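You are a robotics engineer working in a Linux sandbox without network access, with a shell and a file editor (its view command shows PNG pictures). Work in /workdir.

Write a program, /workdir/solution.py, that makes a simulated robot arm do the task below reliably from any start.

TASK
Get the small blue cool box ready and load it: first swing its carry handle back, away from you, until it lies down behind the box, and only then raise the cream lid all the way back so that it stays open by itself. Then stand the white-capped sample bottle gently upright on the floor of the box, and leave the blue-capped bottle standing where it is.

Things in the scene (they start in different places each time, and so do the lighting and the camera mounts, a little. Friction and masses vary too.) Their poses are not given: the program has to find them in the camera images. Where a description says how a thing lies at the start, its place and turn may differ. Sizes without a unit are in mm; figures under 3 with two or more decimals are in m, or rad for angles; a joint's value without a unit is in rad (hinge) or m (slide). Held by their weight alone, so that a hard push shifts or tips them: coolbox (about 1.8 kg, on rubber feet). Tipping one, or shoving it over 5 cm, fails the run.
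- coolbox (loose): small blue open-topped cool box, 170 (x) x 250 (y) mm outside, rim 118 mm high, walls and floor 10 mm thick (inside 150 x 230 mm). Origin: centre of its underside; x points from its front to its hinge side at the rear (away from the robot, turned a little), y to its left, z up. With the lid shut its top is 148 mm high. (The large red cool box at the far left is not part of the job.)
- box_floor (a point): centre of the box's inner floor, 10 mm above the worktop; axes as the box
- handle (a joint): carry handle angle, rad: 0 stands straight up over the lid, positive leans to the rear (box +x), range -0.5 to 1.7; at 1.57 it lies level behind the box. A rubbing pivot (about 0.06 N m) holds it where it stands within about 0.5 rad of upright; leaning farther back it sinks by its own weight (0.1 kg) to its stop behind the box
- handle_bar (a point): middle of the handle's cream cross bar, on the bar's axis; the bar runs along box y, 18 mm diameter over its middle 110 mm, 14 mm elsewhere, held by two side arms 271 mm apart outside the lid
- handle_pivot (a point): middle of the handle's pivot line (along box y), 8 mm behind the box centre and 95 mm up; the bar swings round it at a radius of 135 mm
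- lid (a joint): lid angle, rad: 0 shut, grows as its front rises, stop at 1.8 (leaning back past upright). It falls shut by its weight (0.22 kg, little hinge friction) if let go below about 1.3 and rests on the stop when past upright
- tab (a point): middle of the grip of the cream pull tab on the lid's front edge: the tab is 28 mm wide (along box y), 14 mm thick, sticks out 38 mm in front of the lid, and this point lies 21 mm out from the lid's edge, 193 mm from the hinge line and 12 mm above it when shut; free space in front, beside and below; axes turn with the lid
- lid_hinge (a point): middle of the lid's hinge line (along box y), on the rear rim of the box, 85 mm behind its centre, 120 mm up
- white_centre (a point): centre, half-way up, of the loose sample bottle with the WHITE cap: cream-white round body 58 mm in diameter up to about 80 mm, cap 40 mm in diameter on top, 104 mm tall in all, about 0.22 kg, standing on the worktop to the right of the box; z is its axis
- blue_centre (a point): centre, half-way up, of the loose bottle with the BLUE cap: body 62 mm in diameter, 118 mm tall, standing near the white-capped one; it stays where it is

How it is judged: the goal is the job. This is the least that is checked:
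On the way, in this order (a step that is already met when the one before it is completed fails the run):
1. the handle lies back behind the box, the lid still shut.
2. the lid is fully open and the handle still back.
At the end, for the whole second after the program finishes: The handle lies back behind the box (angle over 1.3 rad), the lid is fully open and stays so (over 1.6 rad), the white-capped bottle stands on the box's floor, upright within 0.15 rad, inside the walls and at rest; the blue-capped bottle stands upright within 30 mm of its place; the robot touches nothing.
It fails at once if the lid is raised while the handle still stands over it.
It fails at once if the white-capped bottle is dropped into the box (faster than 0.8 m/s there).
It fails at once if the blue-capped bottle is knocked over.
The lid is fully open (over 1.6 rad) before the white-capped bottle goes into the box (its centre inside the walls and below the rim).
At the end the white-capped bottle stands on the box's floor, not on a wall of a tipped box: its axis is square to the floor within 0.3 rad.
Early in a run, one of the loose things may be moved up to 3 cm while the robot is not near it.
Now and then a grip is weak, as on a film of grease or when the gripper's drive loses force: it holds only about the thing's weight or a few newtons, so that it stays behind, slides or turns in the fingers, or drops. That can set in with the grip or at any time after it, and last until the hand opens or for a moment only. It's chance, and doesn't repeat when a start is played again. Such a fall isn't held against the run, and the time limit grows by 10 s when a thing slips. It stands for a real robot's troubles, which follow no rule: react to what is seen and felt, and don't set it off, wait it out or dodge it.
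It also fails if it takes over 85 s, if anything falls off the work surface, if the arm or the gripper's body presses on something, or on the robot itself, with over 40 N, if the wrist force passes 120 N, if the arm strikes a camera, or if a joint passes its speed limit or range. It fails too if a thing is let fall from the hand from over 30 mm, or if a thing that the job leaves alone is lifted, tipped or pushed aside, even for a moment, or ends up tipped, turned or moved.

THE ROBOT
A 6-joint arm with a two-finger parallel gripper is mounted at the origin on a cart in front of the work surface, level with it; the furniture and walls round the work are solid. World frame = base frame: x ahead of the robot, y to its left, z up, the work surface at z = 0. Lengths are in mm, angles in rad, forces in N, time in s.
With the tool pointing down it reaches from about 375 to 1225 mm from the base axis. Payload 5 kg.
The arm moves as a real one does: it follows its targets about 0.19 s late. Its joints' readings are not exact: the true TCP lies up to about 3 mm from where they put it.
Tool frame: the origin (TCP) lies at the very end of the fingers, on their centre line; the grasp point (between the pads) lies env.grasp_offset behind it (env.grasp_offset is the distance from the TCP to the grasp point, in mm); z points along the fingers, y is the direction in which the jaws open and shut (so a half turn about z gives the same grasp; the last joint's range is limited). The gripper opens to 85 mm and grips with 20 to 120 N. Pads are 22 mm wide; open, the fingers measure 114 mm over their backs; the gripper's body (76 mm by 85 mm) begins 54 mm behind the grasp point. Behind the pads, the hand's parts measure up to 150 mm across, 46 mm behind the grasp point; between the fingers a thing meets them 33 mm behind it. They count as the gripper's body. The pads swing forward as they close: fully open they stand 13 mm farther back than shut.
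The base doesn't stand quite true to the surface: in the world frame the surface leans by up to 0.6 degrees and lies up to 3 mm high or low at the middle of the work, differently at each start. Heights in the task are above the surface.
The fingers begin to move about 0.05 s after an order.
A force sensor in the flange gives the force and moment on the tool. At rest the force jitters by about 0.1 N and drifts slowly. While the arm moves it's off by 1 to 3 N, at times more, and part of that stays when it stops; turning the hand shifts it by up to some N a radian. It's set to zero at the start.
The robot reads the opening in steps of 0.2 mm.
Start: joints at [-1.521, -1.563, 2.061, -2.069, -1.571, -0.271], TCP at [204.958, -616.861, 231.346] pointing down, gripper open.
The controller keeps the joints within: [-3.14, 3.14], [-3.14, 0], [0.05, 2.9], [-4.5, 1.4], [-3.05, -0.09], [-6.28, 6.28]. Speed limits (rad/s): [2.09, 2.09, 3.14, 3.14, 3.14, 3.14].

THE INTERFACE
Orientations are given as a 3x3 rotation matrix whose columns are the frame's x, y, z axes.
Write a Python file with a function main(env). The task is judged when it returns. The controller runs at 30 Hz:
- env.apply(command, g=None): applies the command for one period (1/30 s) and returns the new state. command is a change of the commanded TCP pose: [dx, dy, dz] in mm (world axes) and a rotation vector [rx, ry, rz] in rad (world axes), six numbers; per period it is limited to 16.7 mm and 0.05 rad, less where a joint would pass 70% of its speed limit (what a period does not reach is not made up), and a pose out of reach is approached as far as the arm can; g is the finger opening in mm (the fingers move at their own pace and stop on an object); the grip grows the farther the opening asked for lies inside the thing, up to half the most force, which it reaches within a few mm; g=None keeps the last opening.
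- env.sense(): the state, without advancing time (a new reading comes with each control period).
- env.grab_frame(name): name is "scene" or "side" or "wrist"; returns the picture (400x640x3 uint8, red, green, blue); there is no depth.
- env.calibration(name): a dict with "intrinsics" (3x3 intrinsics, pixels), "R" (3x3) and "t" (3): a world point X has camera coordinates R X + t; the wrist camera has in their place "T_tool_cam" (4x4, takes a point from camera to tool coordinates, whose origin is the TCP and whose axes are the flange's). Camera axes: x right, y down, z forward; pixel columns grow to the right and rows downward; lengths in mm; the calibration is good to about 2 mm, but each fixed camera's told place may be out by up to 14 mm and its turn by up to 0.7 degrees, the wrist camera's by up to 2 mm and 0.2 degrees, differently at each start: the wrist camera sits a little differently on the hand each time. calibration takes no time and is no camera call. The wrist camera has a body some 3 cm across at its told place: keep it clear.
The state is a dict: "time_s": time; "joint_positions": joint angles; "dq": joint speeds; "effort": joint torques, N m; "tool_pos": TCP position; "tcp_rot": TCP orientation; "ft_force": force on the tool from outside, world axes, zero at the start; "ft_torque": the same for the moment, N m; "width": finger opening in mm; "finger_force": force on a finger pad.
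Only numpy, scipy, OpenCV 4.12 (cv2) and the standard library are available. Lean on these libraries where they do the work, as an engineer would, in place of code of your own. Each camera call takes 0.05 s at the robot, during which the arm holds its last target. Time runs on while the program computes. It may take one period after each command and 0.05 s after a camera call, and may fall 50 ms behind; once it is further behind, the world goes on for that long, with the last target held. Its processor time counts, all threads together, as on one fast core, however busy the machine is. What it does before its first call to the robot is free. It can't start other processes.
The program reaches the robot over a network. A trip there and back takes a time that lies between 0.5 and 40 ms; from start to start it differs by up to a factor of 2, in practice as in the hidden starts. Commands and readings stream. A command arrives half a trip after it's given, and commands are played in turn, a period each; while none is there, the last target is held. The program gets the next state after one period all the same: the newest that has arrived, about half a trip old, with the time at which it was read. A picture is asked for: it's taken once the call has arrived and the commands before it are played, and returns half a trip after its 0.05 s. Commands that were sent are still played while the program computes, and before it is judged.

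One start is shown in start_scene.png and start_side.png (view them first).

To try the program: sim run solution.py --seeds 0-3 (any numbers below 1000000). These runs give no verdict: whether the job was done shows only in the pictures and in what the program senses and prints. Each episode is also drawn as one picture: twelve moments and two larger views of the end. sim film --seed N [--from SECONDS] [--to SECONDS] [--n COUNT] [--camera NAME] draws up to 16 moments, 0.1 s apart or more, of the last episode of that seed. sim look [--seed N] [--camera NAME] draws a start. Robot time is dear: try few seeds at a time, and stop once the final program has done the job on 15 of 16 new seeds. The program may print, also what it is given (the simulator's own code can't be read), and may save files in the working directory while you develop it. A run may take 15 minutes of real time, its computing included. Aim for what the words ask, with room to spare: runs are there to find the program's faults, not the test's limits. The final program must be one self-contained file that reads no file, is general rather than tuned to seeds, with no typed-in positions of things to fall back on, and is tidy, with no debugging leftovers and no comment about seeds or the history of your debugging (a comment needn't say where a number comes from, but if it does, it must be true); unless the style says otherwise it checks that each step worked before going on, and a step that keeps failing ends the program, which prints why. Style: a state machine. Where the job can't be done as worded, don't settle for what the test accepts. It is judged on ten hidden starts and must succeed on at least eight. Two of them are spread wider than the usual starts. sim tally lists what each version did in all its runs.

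View /workdir/start_scene.png

View /workdir/start_side.png

```bash
cd /workdir; ls -la; sim --help; sim run --help; sim look --help; sim film --help; nproc; python3 -c "import cv2,scipy,numpy,sys;print(cv2.__version__,scipy.__version__,numpy.__version__,sys.version)"
```

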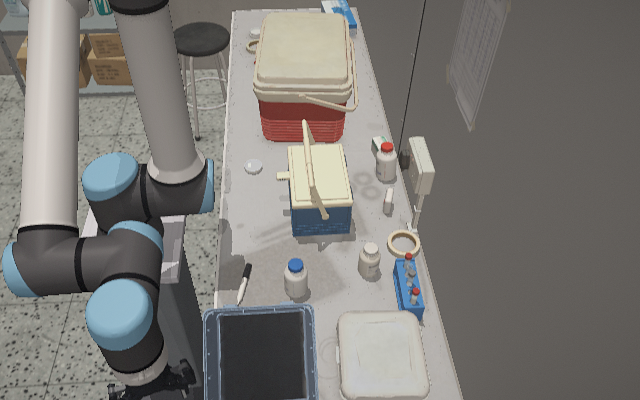

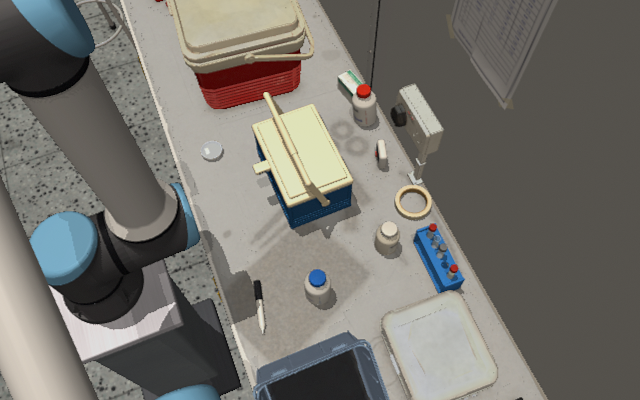

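```text
total 708
drwxr-xr-x  3 agent agent   4096 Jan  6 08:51 .
drwxr-xr-x 23 root  root    4096 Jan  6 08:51 ..
drwxr-xr-x  2 agent agent   4096 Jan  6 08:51 pics
-rw-r--r--  1 agent agent 356647 Jan  1  1970 start_scene.png
-rw-r--r--  1 agent agent 348307 Jan  1  1970 start_side.png
usage: sim [-h] {run,look,film,tally} ...

positional arguments:
  {run,look,film,tally}

options:
  -h, --help            show this help message and exit
usage: sim run [-h] [--seeds SEEDS] [--film] program

positional arguments:
  program

options:
  -h, --help     show this help message and exit
  --seeds SEEDS
  --film
usage: sim look [-h] [--seed SEED] [--camera CAMERA]

options:
  -h, --help       show this help message and exit
  --seed SEED
  --camera CAMERA
usage: sim film [-h] [--seed SEED] [--from START] [--to STOP] [--n N]
                [--camera CAMERA]

options:
  -h, --help       show this help message and exit
  --seed SEED
  --from START
  --to STOP
  --n N
  --camera CAMERA
4
4.12.0 1.16.1 2.3.5 3.13.15 (main, Aug  5 2026, 12:25:43) [GCC 15.3.0]
```

```bash
cd /workdir; mkdir -p dev; cat > dev/p0.py <<'E'
import numpy as np, cv2
def main(env):
    np.set_printoptions(precision=4,suppress=True)
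    for n in ("scene","side","wrist"):
        c=env.calibration(n); print(n,c)
        if 'R' in c: print('pos',-np.array(c['R']).T@np.array(c['t']))
    print(env.sense(), env.grasp_offset)
    print([a for a in dir(env) if not a.startswith('_')])
    cv2.imwrite('/workdir/dev/w0.png',env.grab_frame('wrist')[:,:,::-1])
E
sim run dev/p0.py --seeds 0; for s in 1 2 3 4 5 6; do sim look --seed $s --camera side; done; ls pics dev
```

```text
seed 0: ran (1.37 s)
  peaks (forces smoothed over 0.04 s; joint_speed as a share of its limit): {'wrist_N': 0.04, 'joint_speed': 0.0}
  printed:
    scene {'intrinsics': array([[529.9024,   0.    , 311.4781],
           [  0.    , 529.9024, 198.9571],
           [  0.    ,   0.    ,   1.    ]]), 'R': array([[ 0.9922, -0.1217, -0.0269],
           [-0.1074, -0.7248, -0.6805],
           [ 0.0634,  0.6781, -0.7322]]), 't': array([-527.7668,  124.7758, 1582.2548])}
    pos [  436.7703 -1046.7689  1229.2858]
    side {'intrinsics': array([[558.1176,   0.    , 322.793 ],
           [  0.    , 558.1176, 197.7582],
           [  0.    ,   0.    ,   1.    ]]), 'R': array([[ 0.9239, -0.382 , -0.0222],
           [-0.3457, -0.8083, -0.4766],
           [ 0.1641,  0.448 , -0.8789]]), 't': array([-511.5403,  207.2495, 1380.7161])}
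    pos [ 317.7142 -646.4317 1300.8407]
    wrist {'intrinsics': array([[388.2338,   0.    , 312.5379],
           [  0.    , 388.2338, 198.4374],
           [  0.    ,   0.    ,   1.    ]]), 'T_tool_cam': array([[   0.0011,   -0.9548,   -0.2972,   76.6023],
           [   1.    ,    0.0006,    0.0019,    2.7873],
           [  -0.0016,   -0.2972,    0.9548, -142.5418],
           [   0.    ,    0.    ,    0.    ,    1.    ]])}
    {'time_s': 0.0, 'joint_positions': array([-1.521 , -1.5633,  2.0612, -2.0688, -1.5708, -0.271 ]), 'dq': array([ 0.0009, -0.0005, -0.0016, -0.0003, -0.0012,  0.    ]), 'effort': array([ -0.143 , -41.6992, -41.5461,  -4.1774,  -0.0148,   0.0187]), 'tool_pos': array([ 204.9565, -616.8598,  231.3446]), 'tcp_rot': array([[ 0.3153, -0.949 ,  0.    ],
           [-0.949 , -0.3153, -0.0001],
           [ 0.0001,  0.    , -1.    ]]), 'ft_force': array([0., 0., 0.]), 'ft_torque': array([-0.0001, -0.0009,  0.0005]), 'finger_force': 0.0, 'width': 85.355} 18.700000000000003
    ['PlanningError', 'apply', 'calibration', 'grab_frame', 'grasp_offset', 'sense']
1 run
picture: /workdir/pics/look_1.png
picture: /workdir/pics/look_2.png
picture: /workdir/pics/look_3.png
picture: /workdir/pics/look_4.png
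picture: /workdir/pics/look_5.png
picture: /workdir/pics/look_6.png
dev:
p0.py
w0.png

pics:
look_1.png
look_2.png
look_3.png
look_4.png
look_5.png
look_6.png
```

```bash
cd /workdir; python3 -c "
import cv2,numpy as np
im=[cv2.imread(f'pics/look_{i}.png') for i in range(1,7)]
print(im[0].shape)
im=[cv2.resize(i,(640,400)) for i in im]
cv2.imwrite('dev/m.png',np.vstack([np.hstack(im[0:2]),np.hstack(im[2:4]),np.hstack(im[4:6])]))
a=cv2.imread('start_side.png')[60:330,180:500];cv2.imwrite('dev/z.png',cv2.resize(a,None,fx=4,fy=4,interpolation=cv2.INTER_CUBIC))
"
```

View /workdir/dev/m.png

View /workdir/dev/z.png

View /workdir/dev/w0.png

```text
(400, 640, 3)
```

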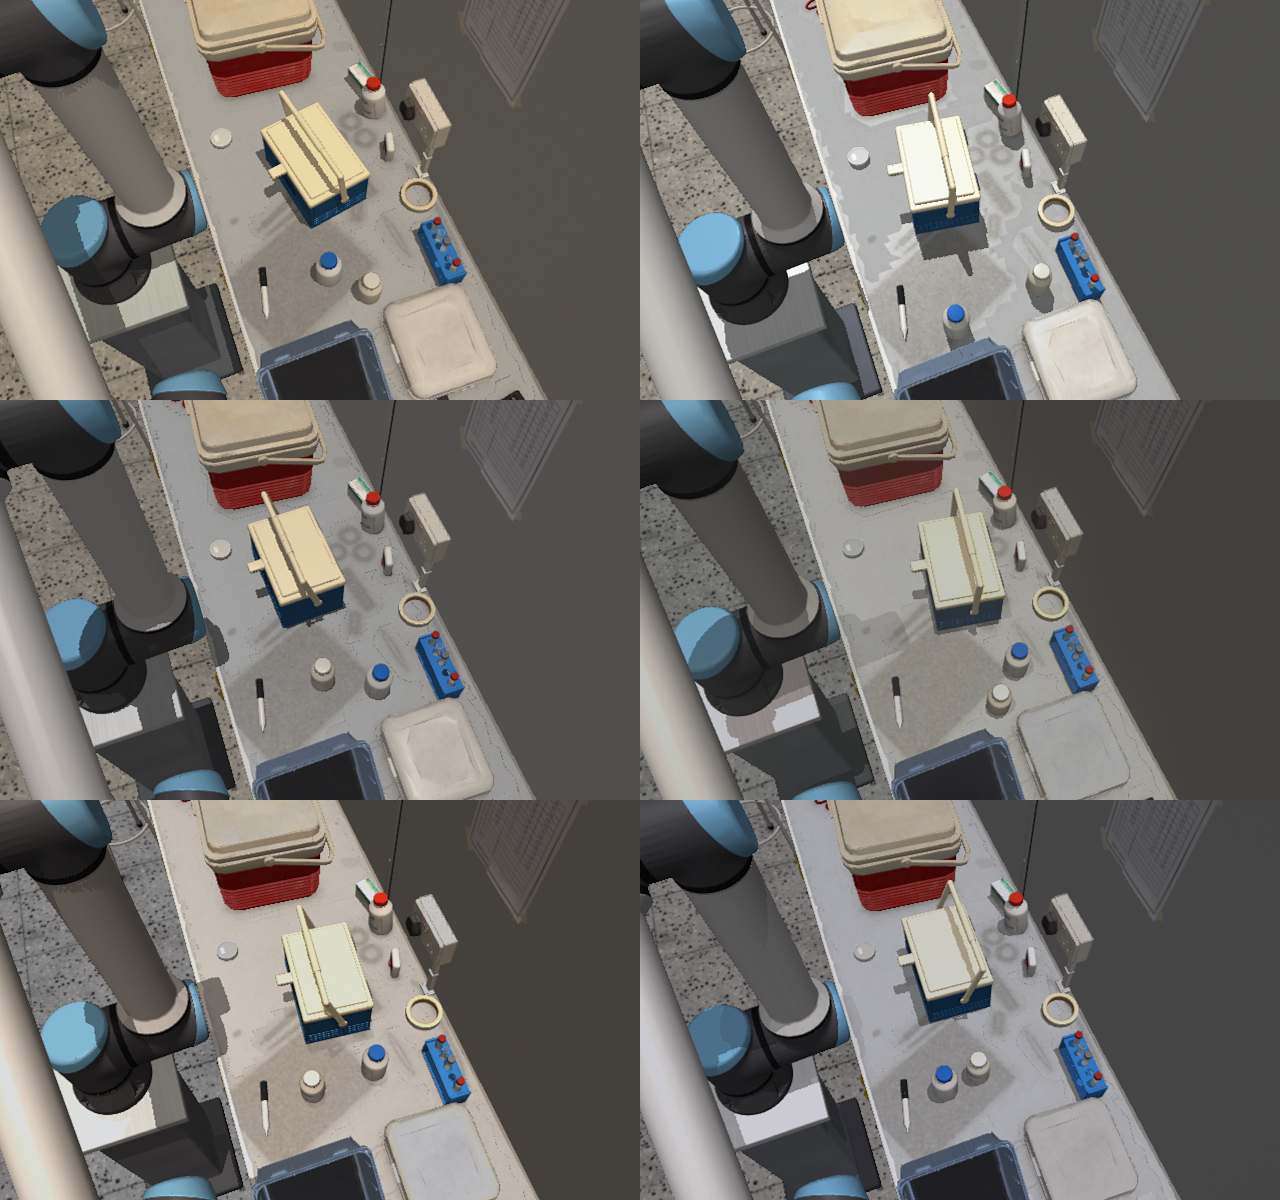

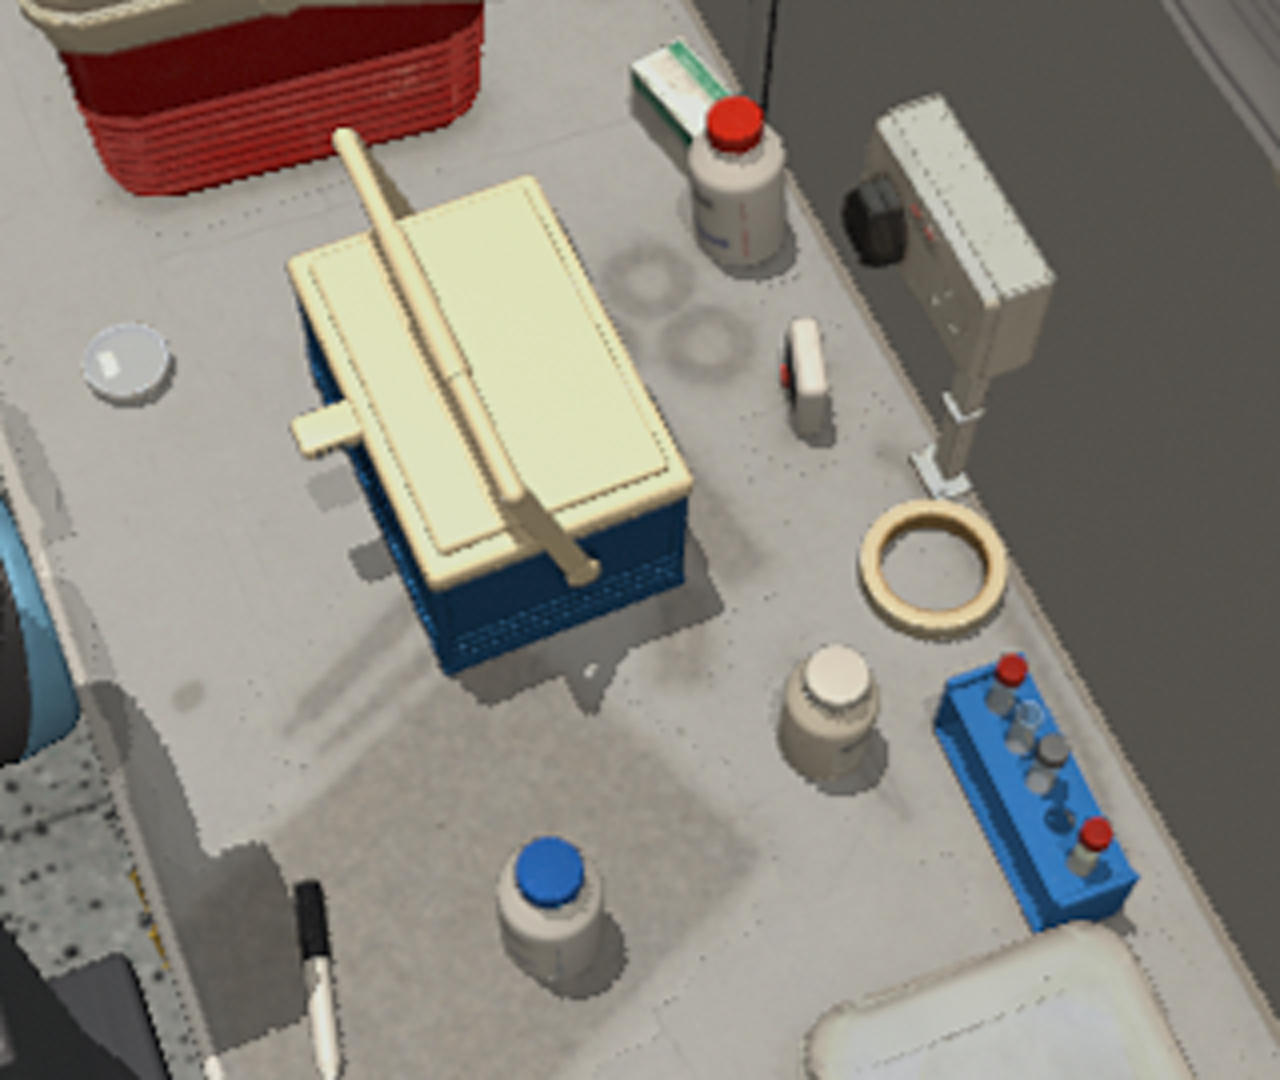

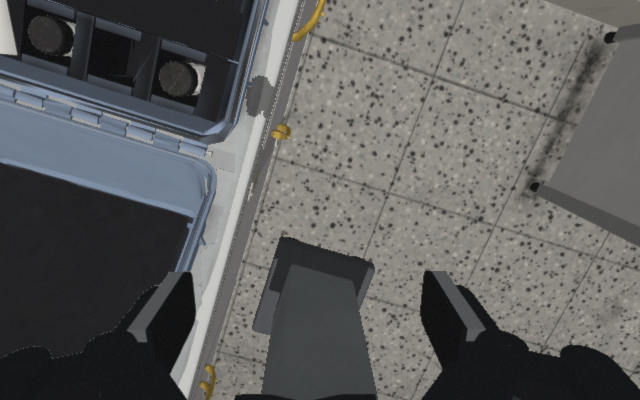

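```bash
cd /workdir; cat > dev/geo.py <<'E'
import numpy as np
np.set_printoptions(precision=3,suppress=True)
d=[180.7,0,0,174.15,119.85,116.55];a=[0,-612.7,-571.55,0,0,0];al=[np.pi/2,0,0,np.pi/2,-np.pi/2,0]
def fk(q):
    T=np.diag([-1.,-1,1,1]);Ts=[]
    for i in range(6):
        c,s=np.cos(q[i]),np.sin(q[i]);ca,sa=np.cos(al[i]),np.sin(al[i])
        T=T@np.array([[c,-s*ca,s*sa,a[i]*c],[s,c*ca,-c*sa,a[i]*s],[0,sa,ca,d[i]],[0,0,0,1]]);Ts.append(T)
    return Ts
if __name__=='__main__':
    for T in fk([-1.521 , -1.5633,  2.0612, -2.0688, -1.5708, -0.271 ]): print(T[:3,3])
    print(T)
    K=np.array([[558.1176,0,322.793],[0,558.1176,197.7582],[0,0,1]]);R=np.array([[ 0.9239, -0.382 , -0.0222],[-0.3457, -0.8083, -0.4766],[ 0.1641,  0.448 , -0.8789]]);t=np.array([-511.5403,  207.2495, 1380.7161])
    def bp(u,v,z):
        o=-R.T@t;dd=R.T@np.linalg.inv(K)@[u,v,1];return o+dd*(z-o[2])/dd[2]
    for n,u,v,z in [('lid',302,155,148),('tab',260,167,139),('white',389,229,104),('blue',318,278,118),('edge',240,350,0),('edge',150,100,0),('back',500,335,0),('back',350,60,0),('red',363,91,120),('rack',420,230,40),('rack',445,290,40),('case',385,325,60),('bin',350,335,100),('redbox',215,108,0),('redbox',298,90,0),('sock',400,95,200),('sock',427,135,200),('timer',380,160,0),('pen',260,300,0)]: print(n,bp(u,v,z))
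E
python3 dev/geo.py
```

```text
[  0.    0.  180.7]
[  0.229  -4.587 793.383]
[  25.224 -506.121  520.421]
[ 199.158 -497.453  520.421]
[ 205.124 -617.154  520.433]
[ 205.124 -617.167  403.883]
[[  -0.949   -0.315    0.     205.124]
 [  -0.315    0.949   -0.    -617.167]
 [   0.      -0.      -1.     403.883]
 [   0.       0.       0.       1.   ]]
lid [531.626  71.641 148.   ]
tab [425.937  85.482 139.   ]
white [ 652.886 -175.382  104.   ]
blue [ 450.638 -228.005  118.   ]
edge [ 230.679 -278.813    0.   ]
edge [216.407 521.342   0.   ]
back [ 800.679 -480.517    0.   ]
back [820.185 426.739   0.   ]
red [761.705 213.955 120.   ]
rack [ 740.225 -182.728   40.   ]
rack [ 722.825 -344.142   40.   ]
case [ 553.656 -369.263   60.   ]
bin [ 467.176 -368.712  100.   ]
redbox [384.945 416.141   0.   ]
redbox [631.874 381.575   0.   ]
sock [810.546 107.598 200.   ]
sock [816.05 -25.85 200.  ]
timer [750.115  63.877   0.   ]
pen [ 313.396 -183.555    0.   ]
```

```bash
cd /workdir; mkdir -p dev/d; cat > dev/p1.py <<'E'
import numpy as np, cv2, pickle, time
from scipy.spatial.transform import Rotation as Rot
def down(yaw,pitch=0):
    return Rot.from_euler('z',yaw).as_matrix()@Rot.from_euler('y',-pitch).as_matrix()@np.diag([1.,-1,-1])
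def main(env):
    s=env.sense(); P=np.array(s['tool_pos']);R=np.array(s['tcp_rot'])
    out={'cal':{n:env.calibration(n) for n in('scene','side','wrist')},'shots':[]}
    def shot(n):
        im=env.grab_frame(n); out['shots'].append((n,im,env.sense()))
    def move(p,r,T):
        nonlocal P,R
        p0,r0=P.copy(),R.copy();rv=Rot.from_matrix(r@r0.T).as_rotvec();n=int(T*30)
        for i in range(1,n+1):
            u=i/n;u=u*u*(3-2*u)
            pn=p0+(np.array(p)-p0)*u;rn=Rot.from_rotvec(rv*u).as_matrix()@r0
            s=env.apply(np.r_[pn-P,Rot.from_matrix(rn@R.T).as_rotvec()]);P,R=pn,rn
        e=[]
        for i in range(15):
            s=env.apply(np.zeros(6));e.append(round(float(np.linalg.norm(s['tool_pos']-P)),1))
        print(e,s['ft_force'].round(1),s['joint_positions'].round(2))
    shot('scene');shot('side')
    move([500,-200,330],down(0,0.2),2.0);shot('wrist')
    move([500,60,330],down(0,0.2),1.0);shot('wrist');shot('scene');shot('side')
    move([430,60,290],down(0,0.2),0.6);shot('wrist')
    pickle.dump(out,open('/workdir/dev/d/a%d.pkl'%(time.time()*1000),'wb'))
E
sim run dev/p1.py --seeds 1-6; ls dev/d pics
cat > dev/mont.py <<'E'
import cv2,numpy as np
def mont(ims,cols,path,scale=1):
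    ims=[cv2.resize(i,None,fx=scale,fy=scale,interpolation=cv2.INTER_AREA if scale<1 else cv2.INTER_CUBIC) for i in ims]
    while len(ims)%cols: ims.append(np.zeros_like(ims[0]))
    cv2.imwrite(path,np.vstack([np.hstack(ims[i:i+cols]) for i in range(0,len(ims),cols)])[:,:,::-1])
E
cd dev; python3 -c "
import pickle,glob
from mont import *
D=[pickle.load(open(f,'rb')) for f in sorted(glob.glob('d/a*.pkl'))]
mont([d['shots'][i][1] for d in D[:3] for i in (2,3,6)],3,'m.png')
mont([d['shots'][i][1] for d in D[3:] for i in (2,3,6)],3,'m2.png')
mont([d['shots'][i][1] for d in D[:1] for i in (4,5)],2,'z.png')
"
```

View /workdir/dev/m.png

View /workdir/dev/m2.png

View /workdir/dev/z.png

```text
seed 1: ran (6.88 s)
  peaks (forces smoothed over 0.04 s; joint_speed as a share of its limit): {'wrist_N': 1.53, 'joint_speed': 0.37}
  printed:
    [14.3, 10.9, 8.2, 6.1, 4.5, 3.3, 2.4, 1.8, 1.3, 0.9, 0.7, 0.5, 0.4, 0.3, 0.2] [0.3 4.  0.2] [-0.79 -1.93  2.21 -1.99 -1.43 -0.78]
    [24.9, 19.0, 14.3, 10.6, 7.8, 5.8, 4.2, 3.1, 2.2, 1.6, 1.2, 0.8, 0.6, 0.4, 0.3] [0.7 3.5 0.2] [-0.27 -2.01  2.26 -2.02 -1.52 -0.26]
    [17.3, 13.3, 10.0, 7.5, 5.6, 4.1, 3.0, 2.2, 1.6, 1.2, 0.8, 0.6, 0.4, 0.3, 0.2] [0.8 3.4 0.9] [-0.32 -2.15  2.4  -2.01 -1.51 -0.31]
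seed 2: ran (6.99 s)
  peaks (forces smoothed over 0.04 s; joint_speed as a share of its limit): {'wrist_N': 1.54, 'joint_speed': 0.37}
  printed:
    [16.3, 12.5, 9.5, 7.1, 5.2, 3.8, 2.8, 2.1, 1.5, 1.1, 0.8, 0.6, 0.4, 0.3, 0.2] [-0.2  1.  -0.4] [-0.79 -1.93  2.21 -1.99 -1.43 -0.78]
    [28.2, 21.8, 16.5, 12.3, 9.1, 6.7, 4.9, 3.6, 2.6, 1.9, 1.4, 1.0, 0.7, 0.5, 0.4] [-0.4  0.8  0.4] [-0.27 -2.01  2.26 -2.02 -1.52 -0.26]
    [19.6, 15.2, 11.5, 8.6, 6.5, 4.8, 3.5, 2.6, 1.9, 1.4, 1.0, 0.7, 0.5, 0.4, 0.3] [-0.5  1.4  0.2] [-0.32 -2.15  2.4  -2.01 -1.51 -0.31]
seed 3: ran (6.98 s)
  peaks (forces smoothed over 0.04 s; joint_speed as a share of its limit): {'wrist_N': 1.54, 'joint_speed': 0.37}
  printed:
    [16.3, 12.5, 9.5, 7.1, 5.2, 3.8, 2.8, 2.1, 1.5, 1.1, 0.8, 0.6, 0.4, 0.3, 0.2] [-1.3 -0.1 -0.9] [-0.79 -1.93  2.21 -1.99 -1.43 -0.78]
    [28.2, 21.8, 16.5, 12.3, 9.1, 6.7, 4.9, 3.6, 2.6, 1.9, 1.4, 1.0, 0.7, 0.5, 0.4] [-1.2 -0.3 -0.2] [-0.27 -2.01  2.26 -2.02 -1.52 -0.26]
    [19.6, 15.2, 11.5, 8.6, 6.5, 4.8, 3.5, 2.6, 1.9, 1.4, 1.0, 0.7, 0.5, 0.4, 0.3] [-0.6 -0.  -0.5] [-0.32 -2.15  2.4  -2.01 -1.51 -0.31]
seed 4: ran (6.98 s)
  peaks (forces smoothed over 0.04 s; joint_speed as a share of its limit): {'wrist_N': 1.53, 'joint_speed': 0.37}
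  printed:
    [16.3, 12.5, 9.5, 7.1, 5.2, 3.8, 2.8, 2.1, 1.5, 1.1, 0.8, 0.6, 0.4, 0.3, 0.2] [ 2.2 -0.5  0.2] [-0.79 -1.93  2.21 -1.99 -1.43 -0.78]
    [28.2, 21.8, 16.5, 12.3, 9.1, 6.7, 4.9, 3.6, 2.6, 1.9, 1.4, 1.0, 0.7, 0.5, 0.4] [ 2.9 -1.2  0.3] [-0.27 -2.01  2.26 -2.02 -1.52 -0.26]
    [19.6, 15.2, 11.5, 8.6, 6.5, 4.8, 3.5, 2.6, 1.9, 1.4, 1.0, 0.7, 0.5, 0.4, 0.3] [ 3.2 -0.2  0.6] [-0.32 -2.15  2.4  -2.01 -1.51 -0.31]
seed 5: ran (6.94 s)
  peaks (forces smoothed over 0.04 s; joint_speed as a share of its limit): {'wrist_N': 1.53, 'joint_speed': 0.37}
  printed:
    [15.3, 11.7, 8.8, 6.6, 4.8, 3.6, 2.6, 1.9, 1.4, 1.0, 0.7, 0.5, 0.4, 0.3, 0.2] [-1.7 -2.4 -0.3] [-0.79 -1.93  2.21 -1.99 -1.43 -0.78]
    [26.5, 20.4, 15.4, 11.5, 8.5, 6.2, 4.5, 3.3, 2.4, 1.7, 1.3, 0.9, 0.7, 0.5, 0.3] [-1.7 -2.4 -0.5] [-0.27 -2.01  2.26 -2.02 -1.52 -0.26]
    [18.4, 14.2, 10.7, 8.1, 6.0, 4.4, 3.2, 2.4, 1.7, 1.3, 0.9, 0.7, 0.5, 0.3, 0.3] [-0.8 -2.4 -1. ] [-0.32 -2.15  2.4  -2.01 -1.51 -0.31]
seed 6: ran (6.96 s)
  peaks (forces smoothed over 0.04 s; joint_speed as a share of its limit): {'wrist_N': 1.53, 'joint_speed': 0.37}
  printed:
    [15.3, 11.7, 8.8, 6.6, 4.8, 3.6, 2.6, 1.9, 1.4, 1.0, 0.7, 0.5, 0.4, 0.3, 0.2] [-3.1 -1.  -0.2] [-0.79 -1.93  2.21 -1.99 -1.43 -0.78]
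    [26.5, 20.4, 15.4, 11.5, 8.5, 6.2, 4.5, 3.3, 2.4, 1.7, 1.3, 0.9, 0.7, 0.5, 0.3] [-2.6 -1.1 -0.2] [-0.27 -2.01  2.26 -2.02 -1.52 -0.26]
    [18.4, 14.2, 10.7, 8.1, 6.0, 4.4, 3.2, 2.4, 1.7, 1.3, 0.9, 0.7, 0.5, 0.4, 0.3] [-3.1 -1.1  0. ] [-0.32 -2.15  2.4  -2.01 -1.51 -0.31]
seed 1 drawn, picture: /workdir/pics/film_7_1.png
seed 2 drawn, picture: /workdir/pics/film_7_2.png
seed 3 drawn, picture: /workdir/pics/film_7_3.png
seed 4 drawn, picture: /workdir/pics/film_7_4.png
seed 5 drawn, picture: /workdir/pics/film_7_5.png
seed 6 drawn, picture: /workdir/pics/film_7_6.png
6 run
dev/d:
a1799226029576.pkl
a1799226029648.pkl
a1799226029832.pkl
a1799226030827.pkl
a1799226036061.pkl
a1799226036415.pkl

pics:
film_7_1.png
film_7_2.png
film_7_3.png
film_7_4.png
film_7_5.png
film_7_6.png
look_1.png
look_2.png
look_3.png
look_4.png
look_5.png
look_6.png
```

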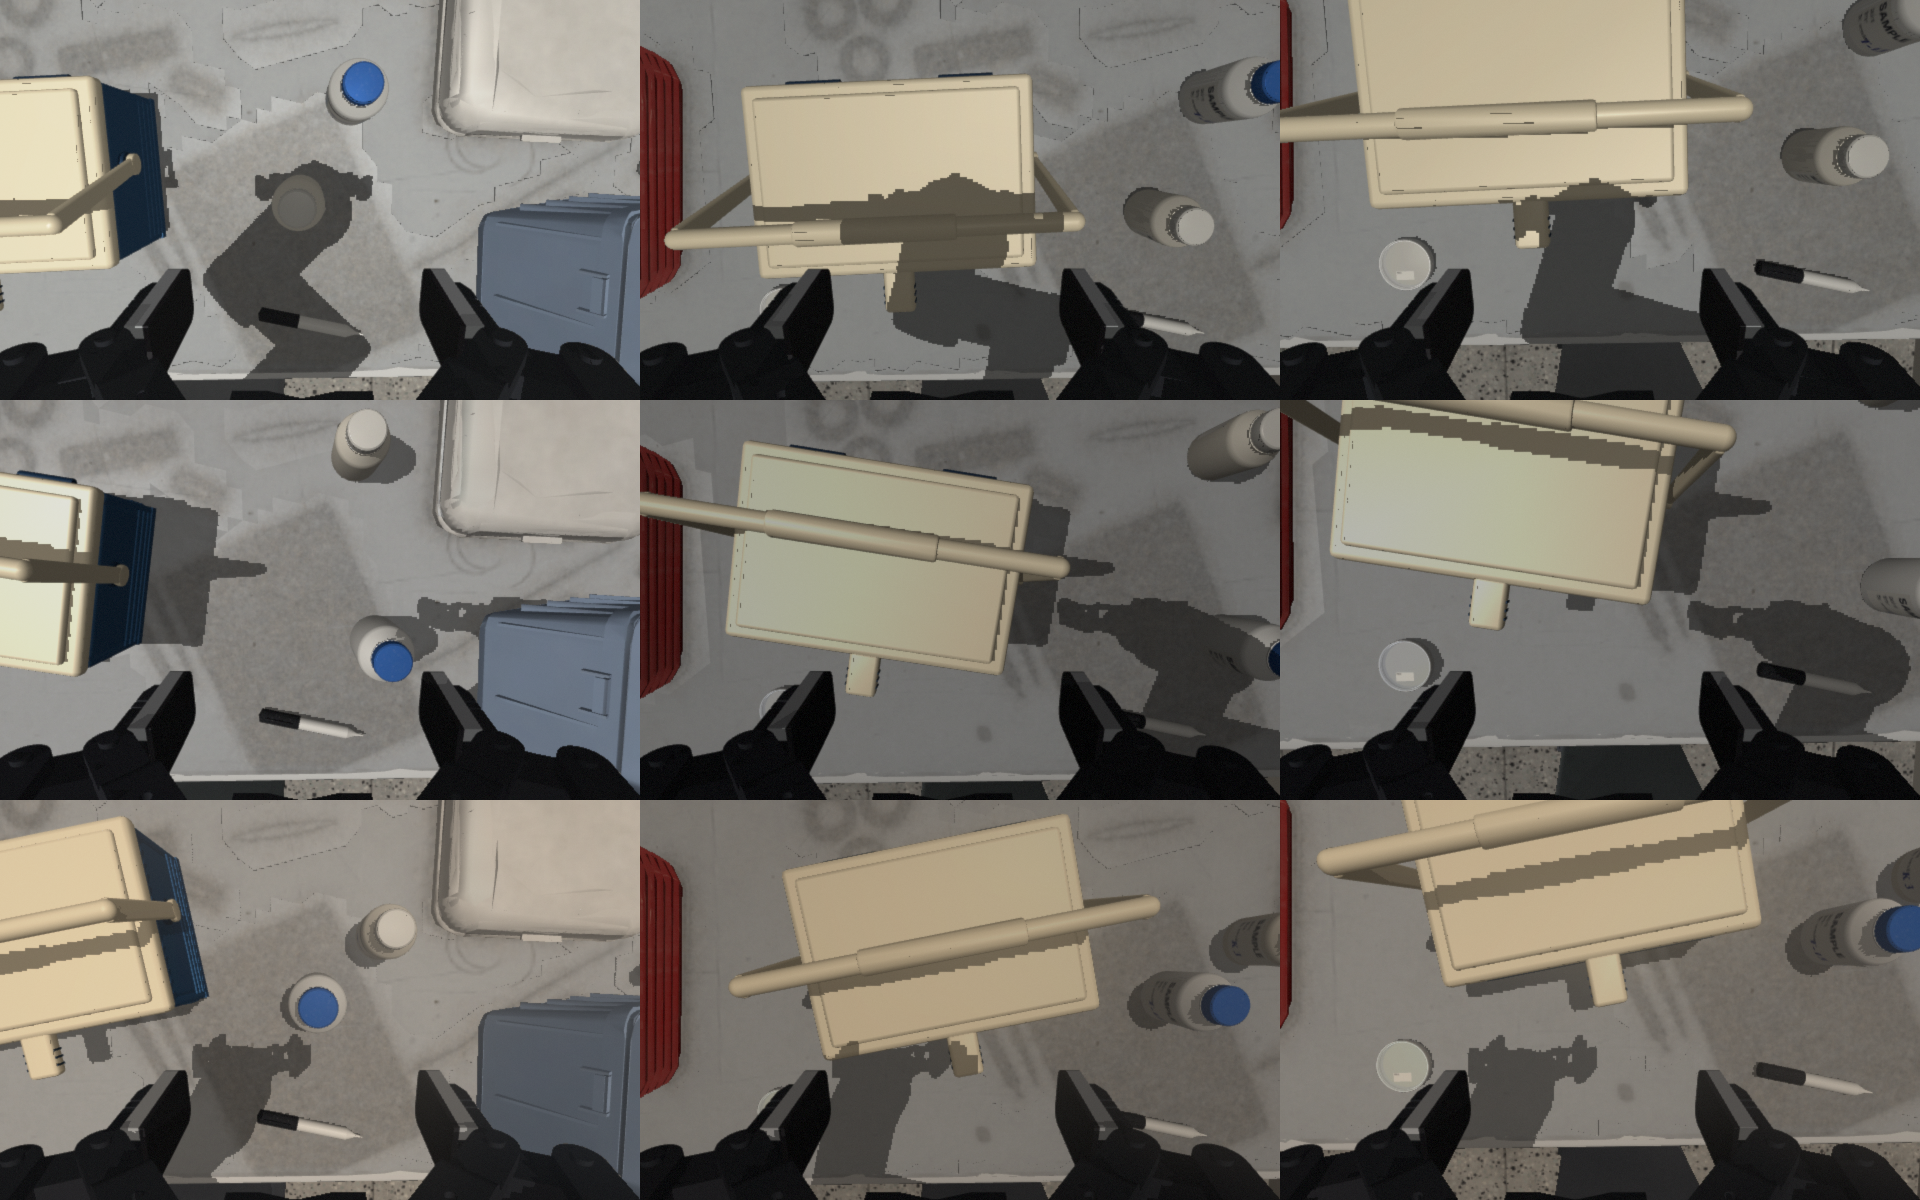

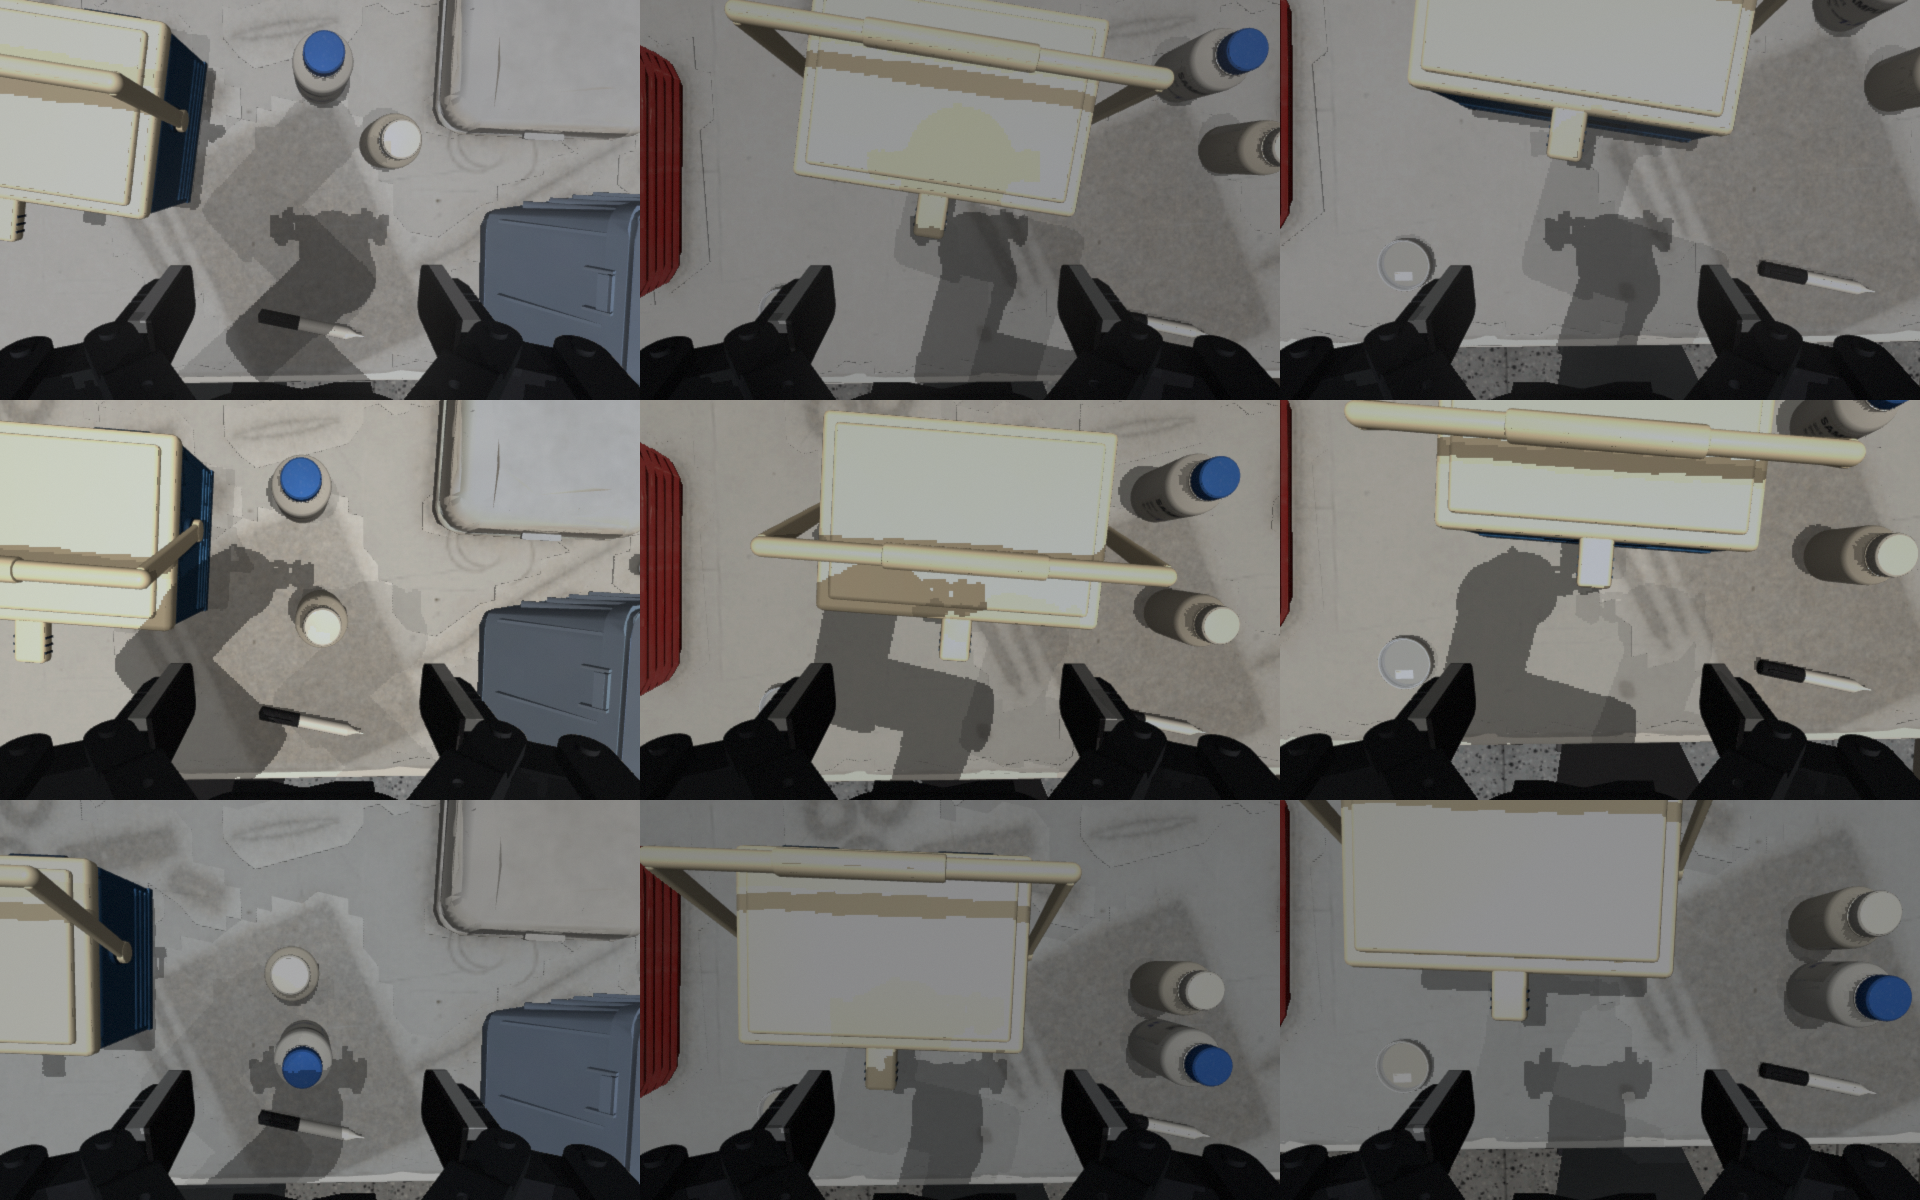

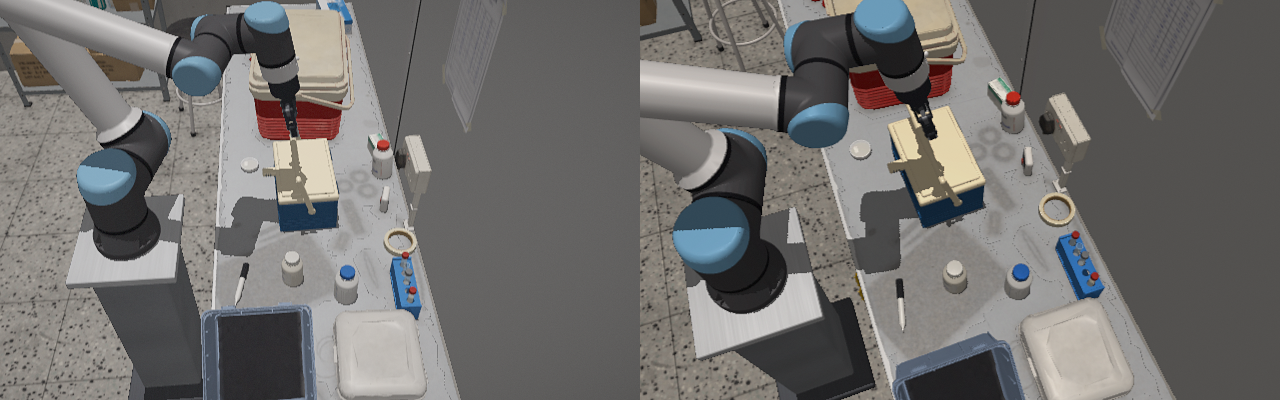

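```bash
cd /workdir/dev; python3 -c "
import pickle,glob
from mont import *
D=[pickle.load(open(f,'rb')) for f in sorted(glob.glob('d/a*.pkl'))]
c=lambda d,i,x,y:np.clip(D[d]['shots'][i][1][y:y+120,x:x+160]*1.3,0,255).astype('uint8')
mont([c(2,2,0,170),c(4,2,0,160),c(4,6,240,90),c(0,6,480,100),c(4,3,480,160),c(1,3,480,0),c(0,2,220,140),c(0,4,220,210),c(0,5,240,210)],3,'z.png',4)
"
```

View /workdir/dev/z.png

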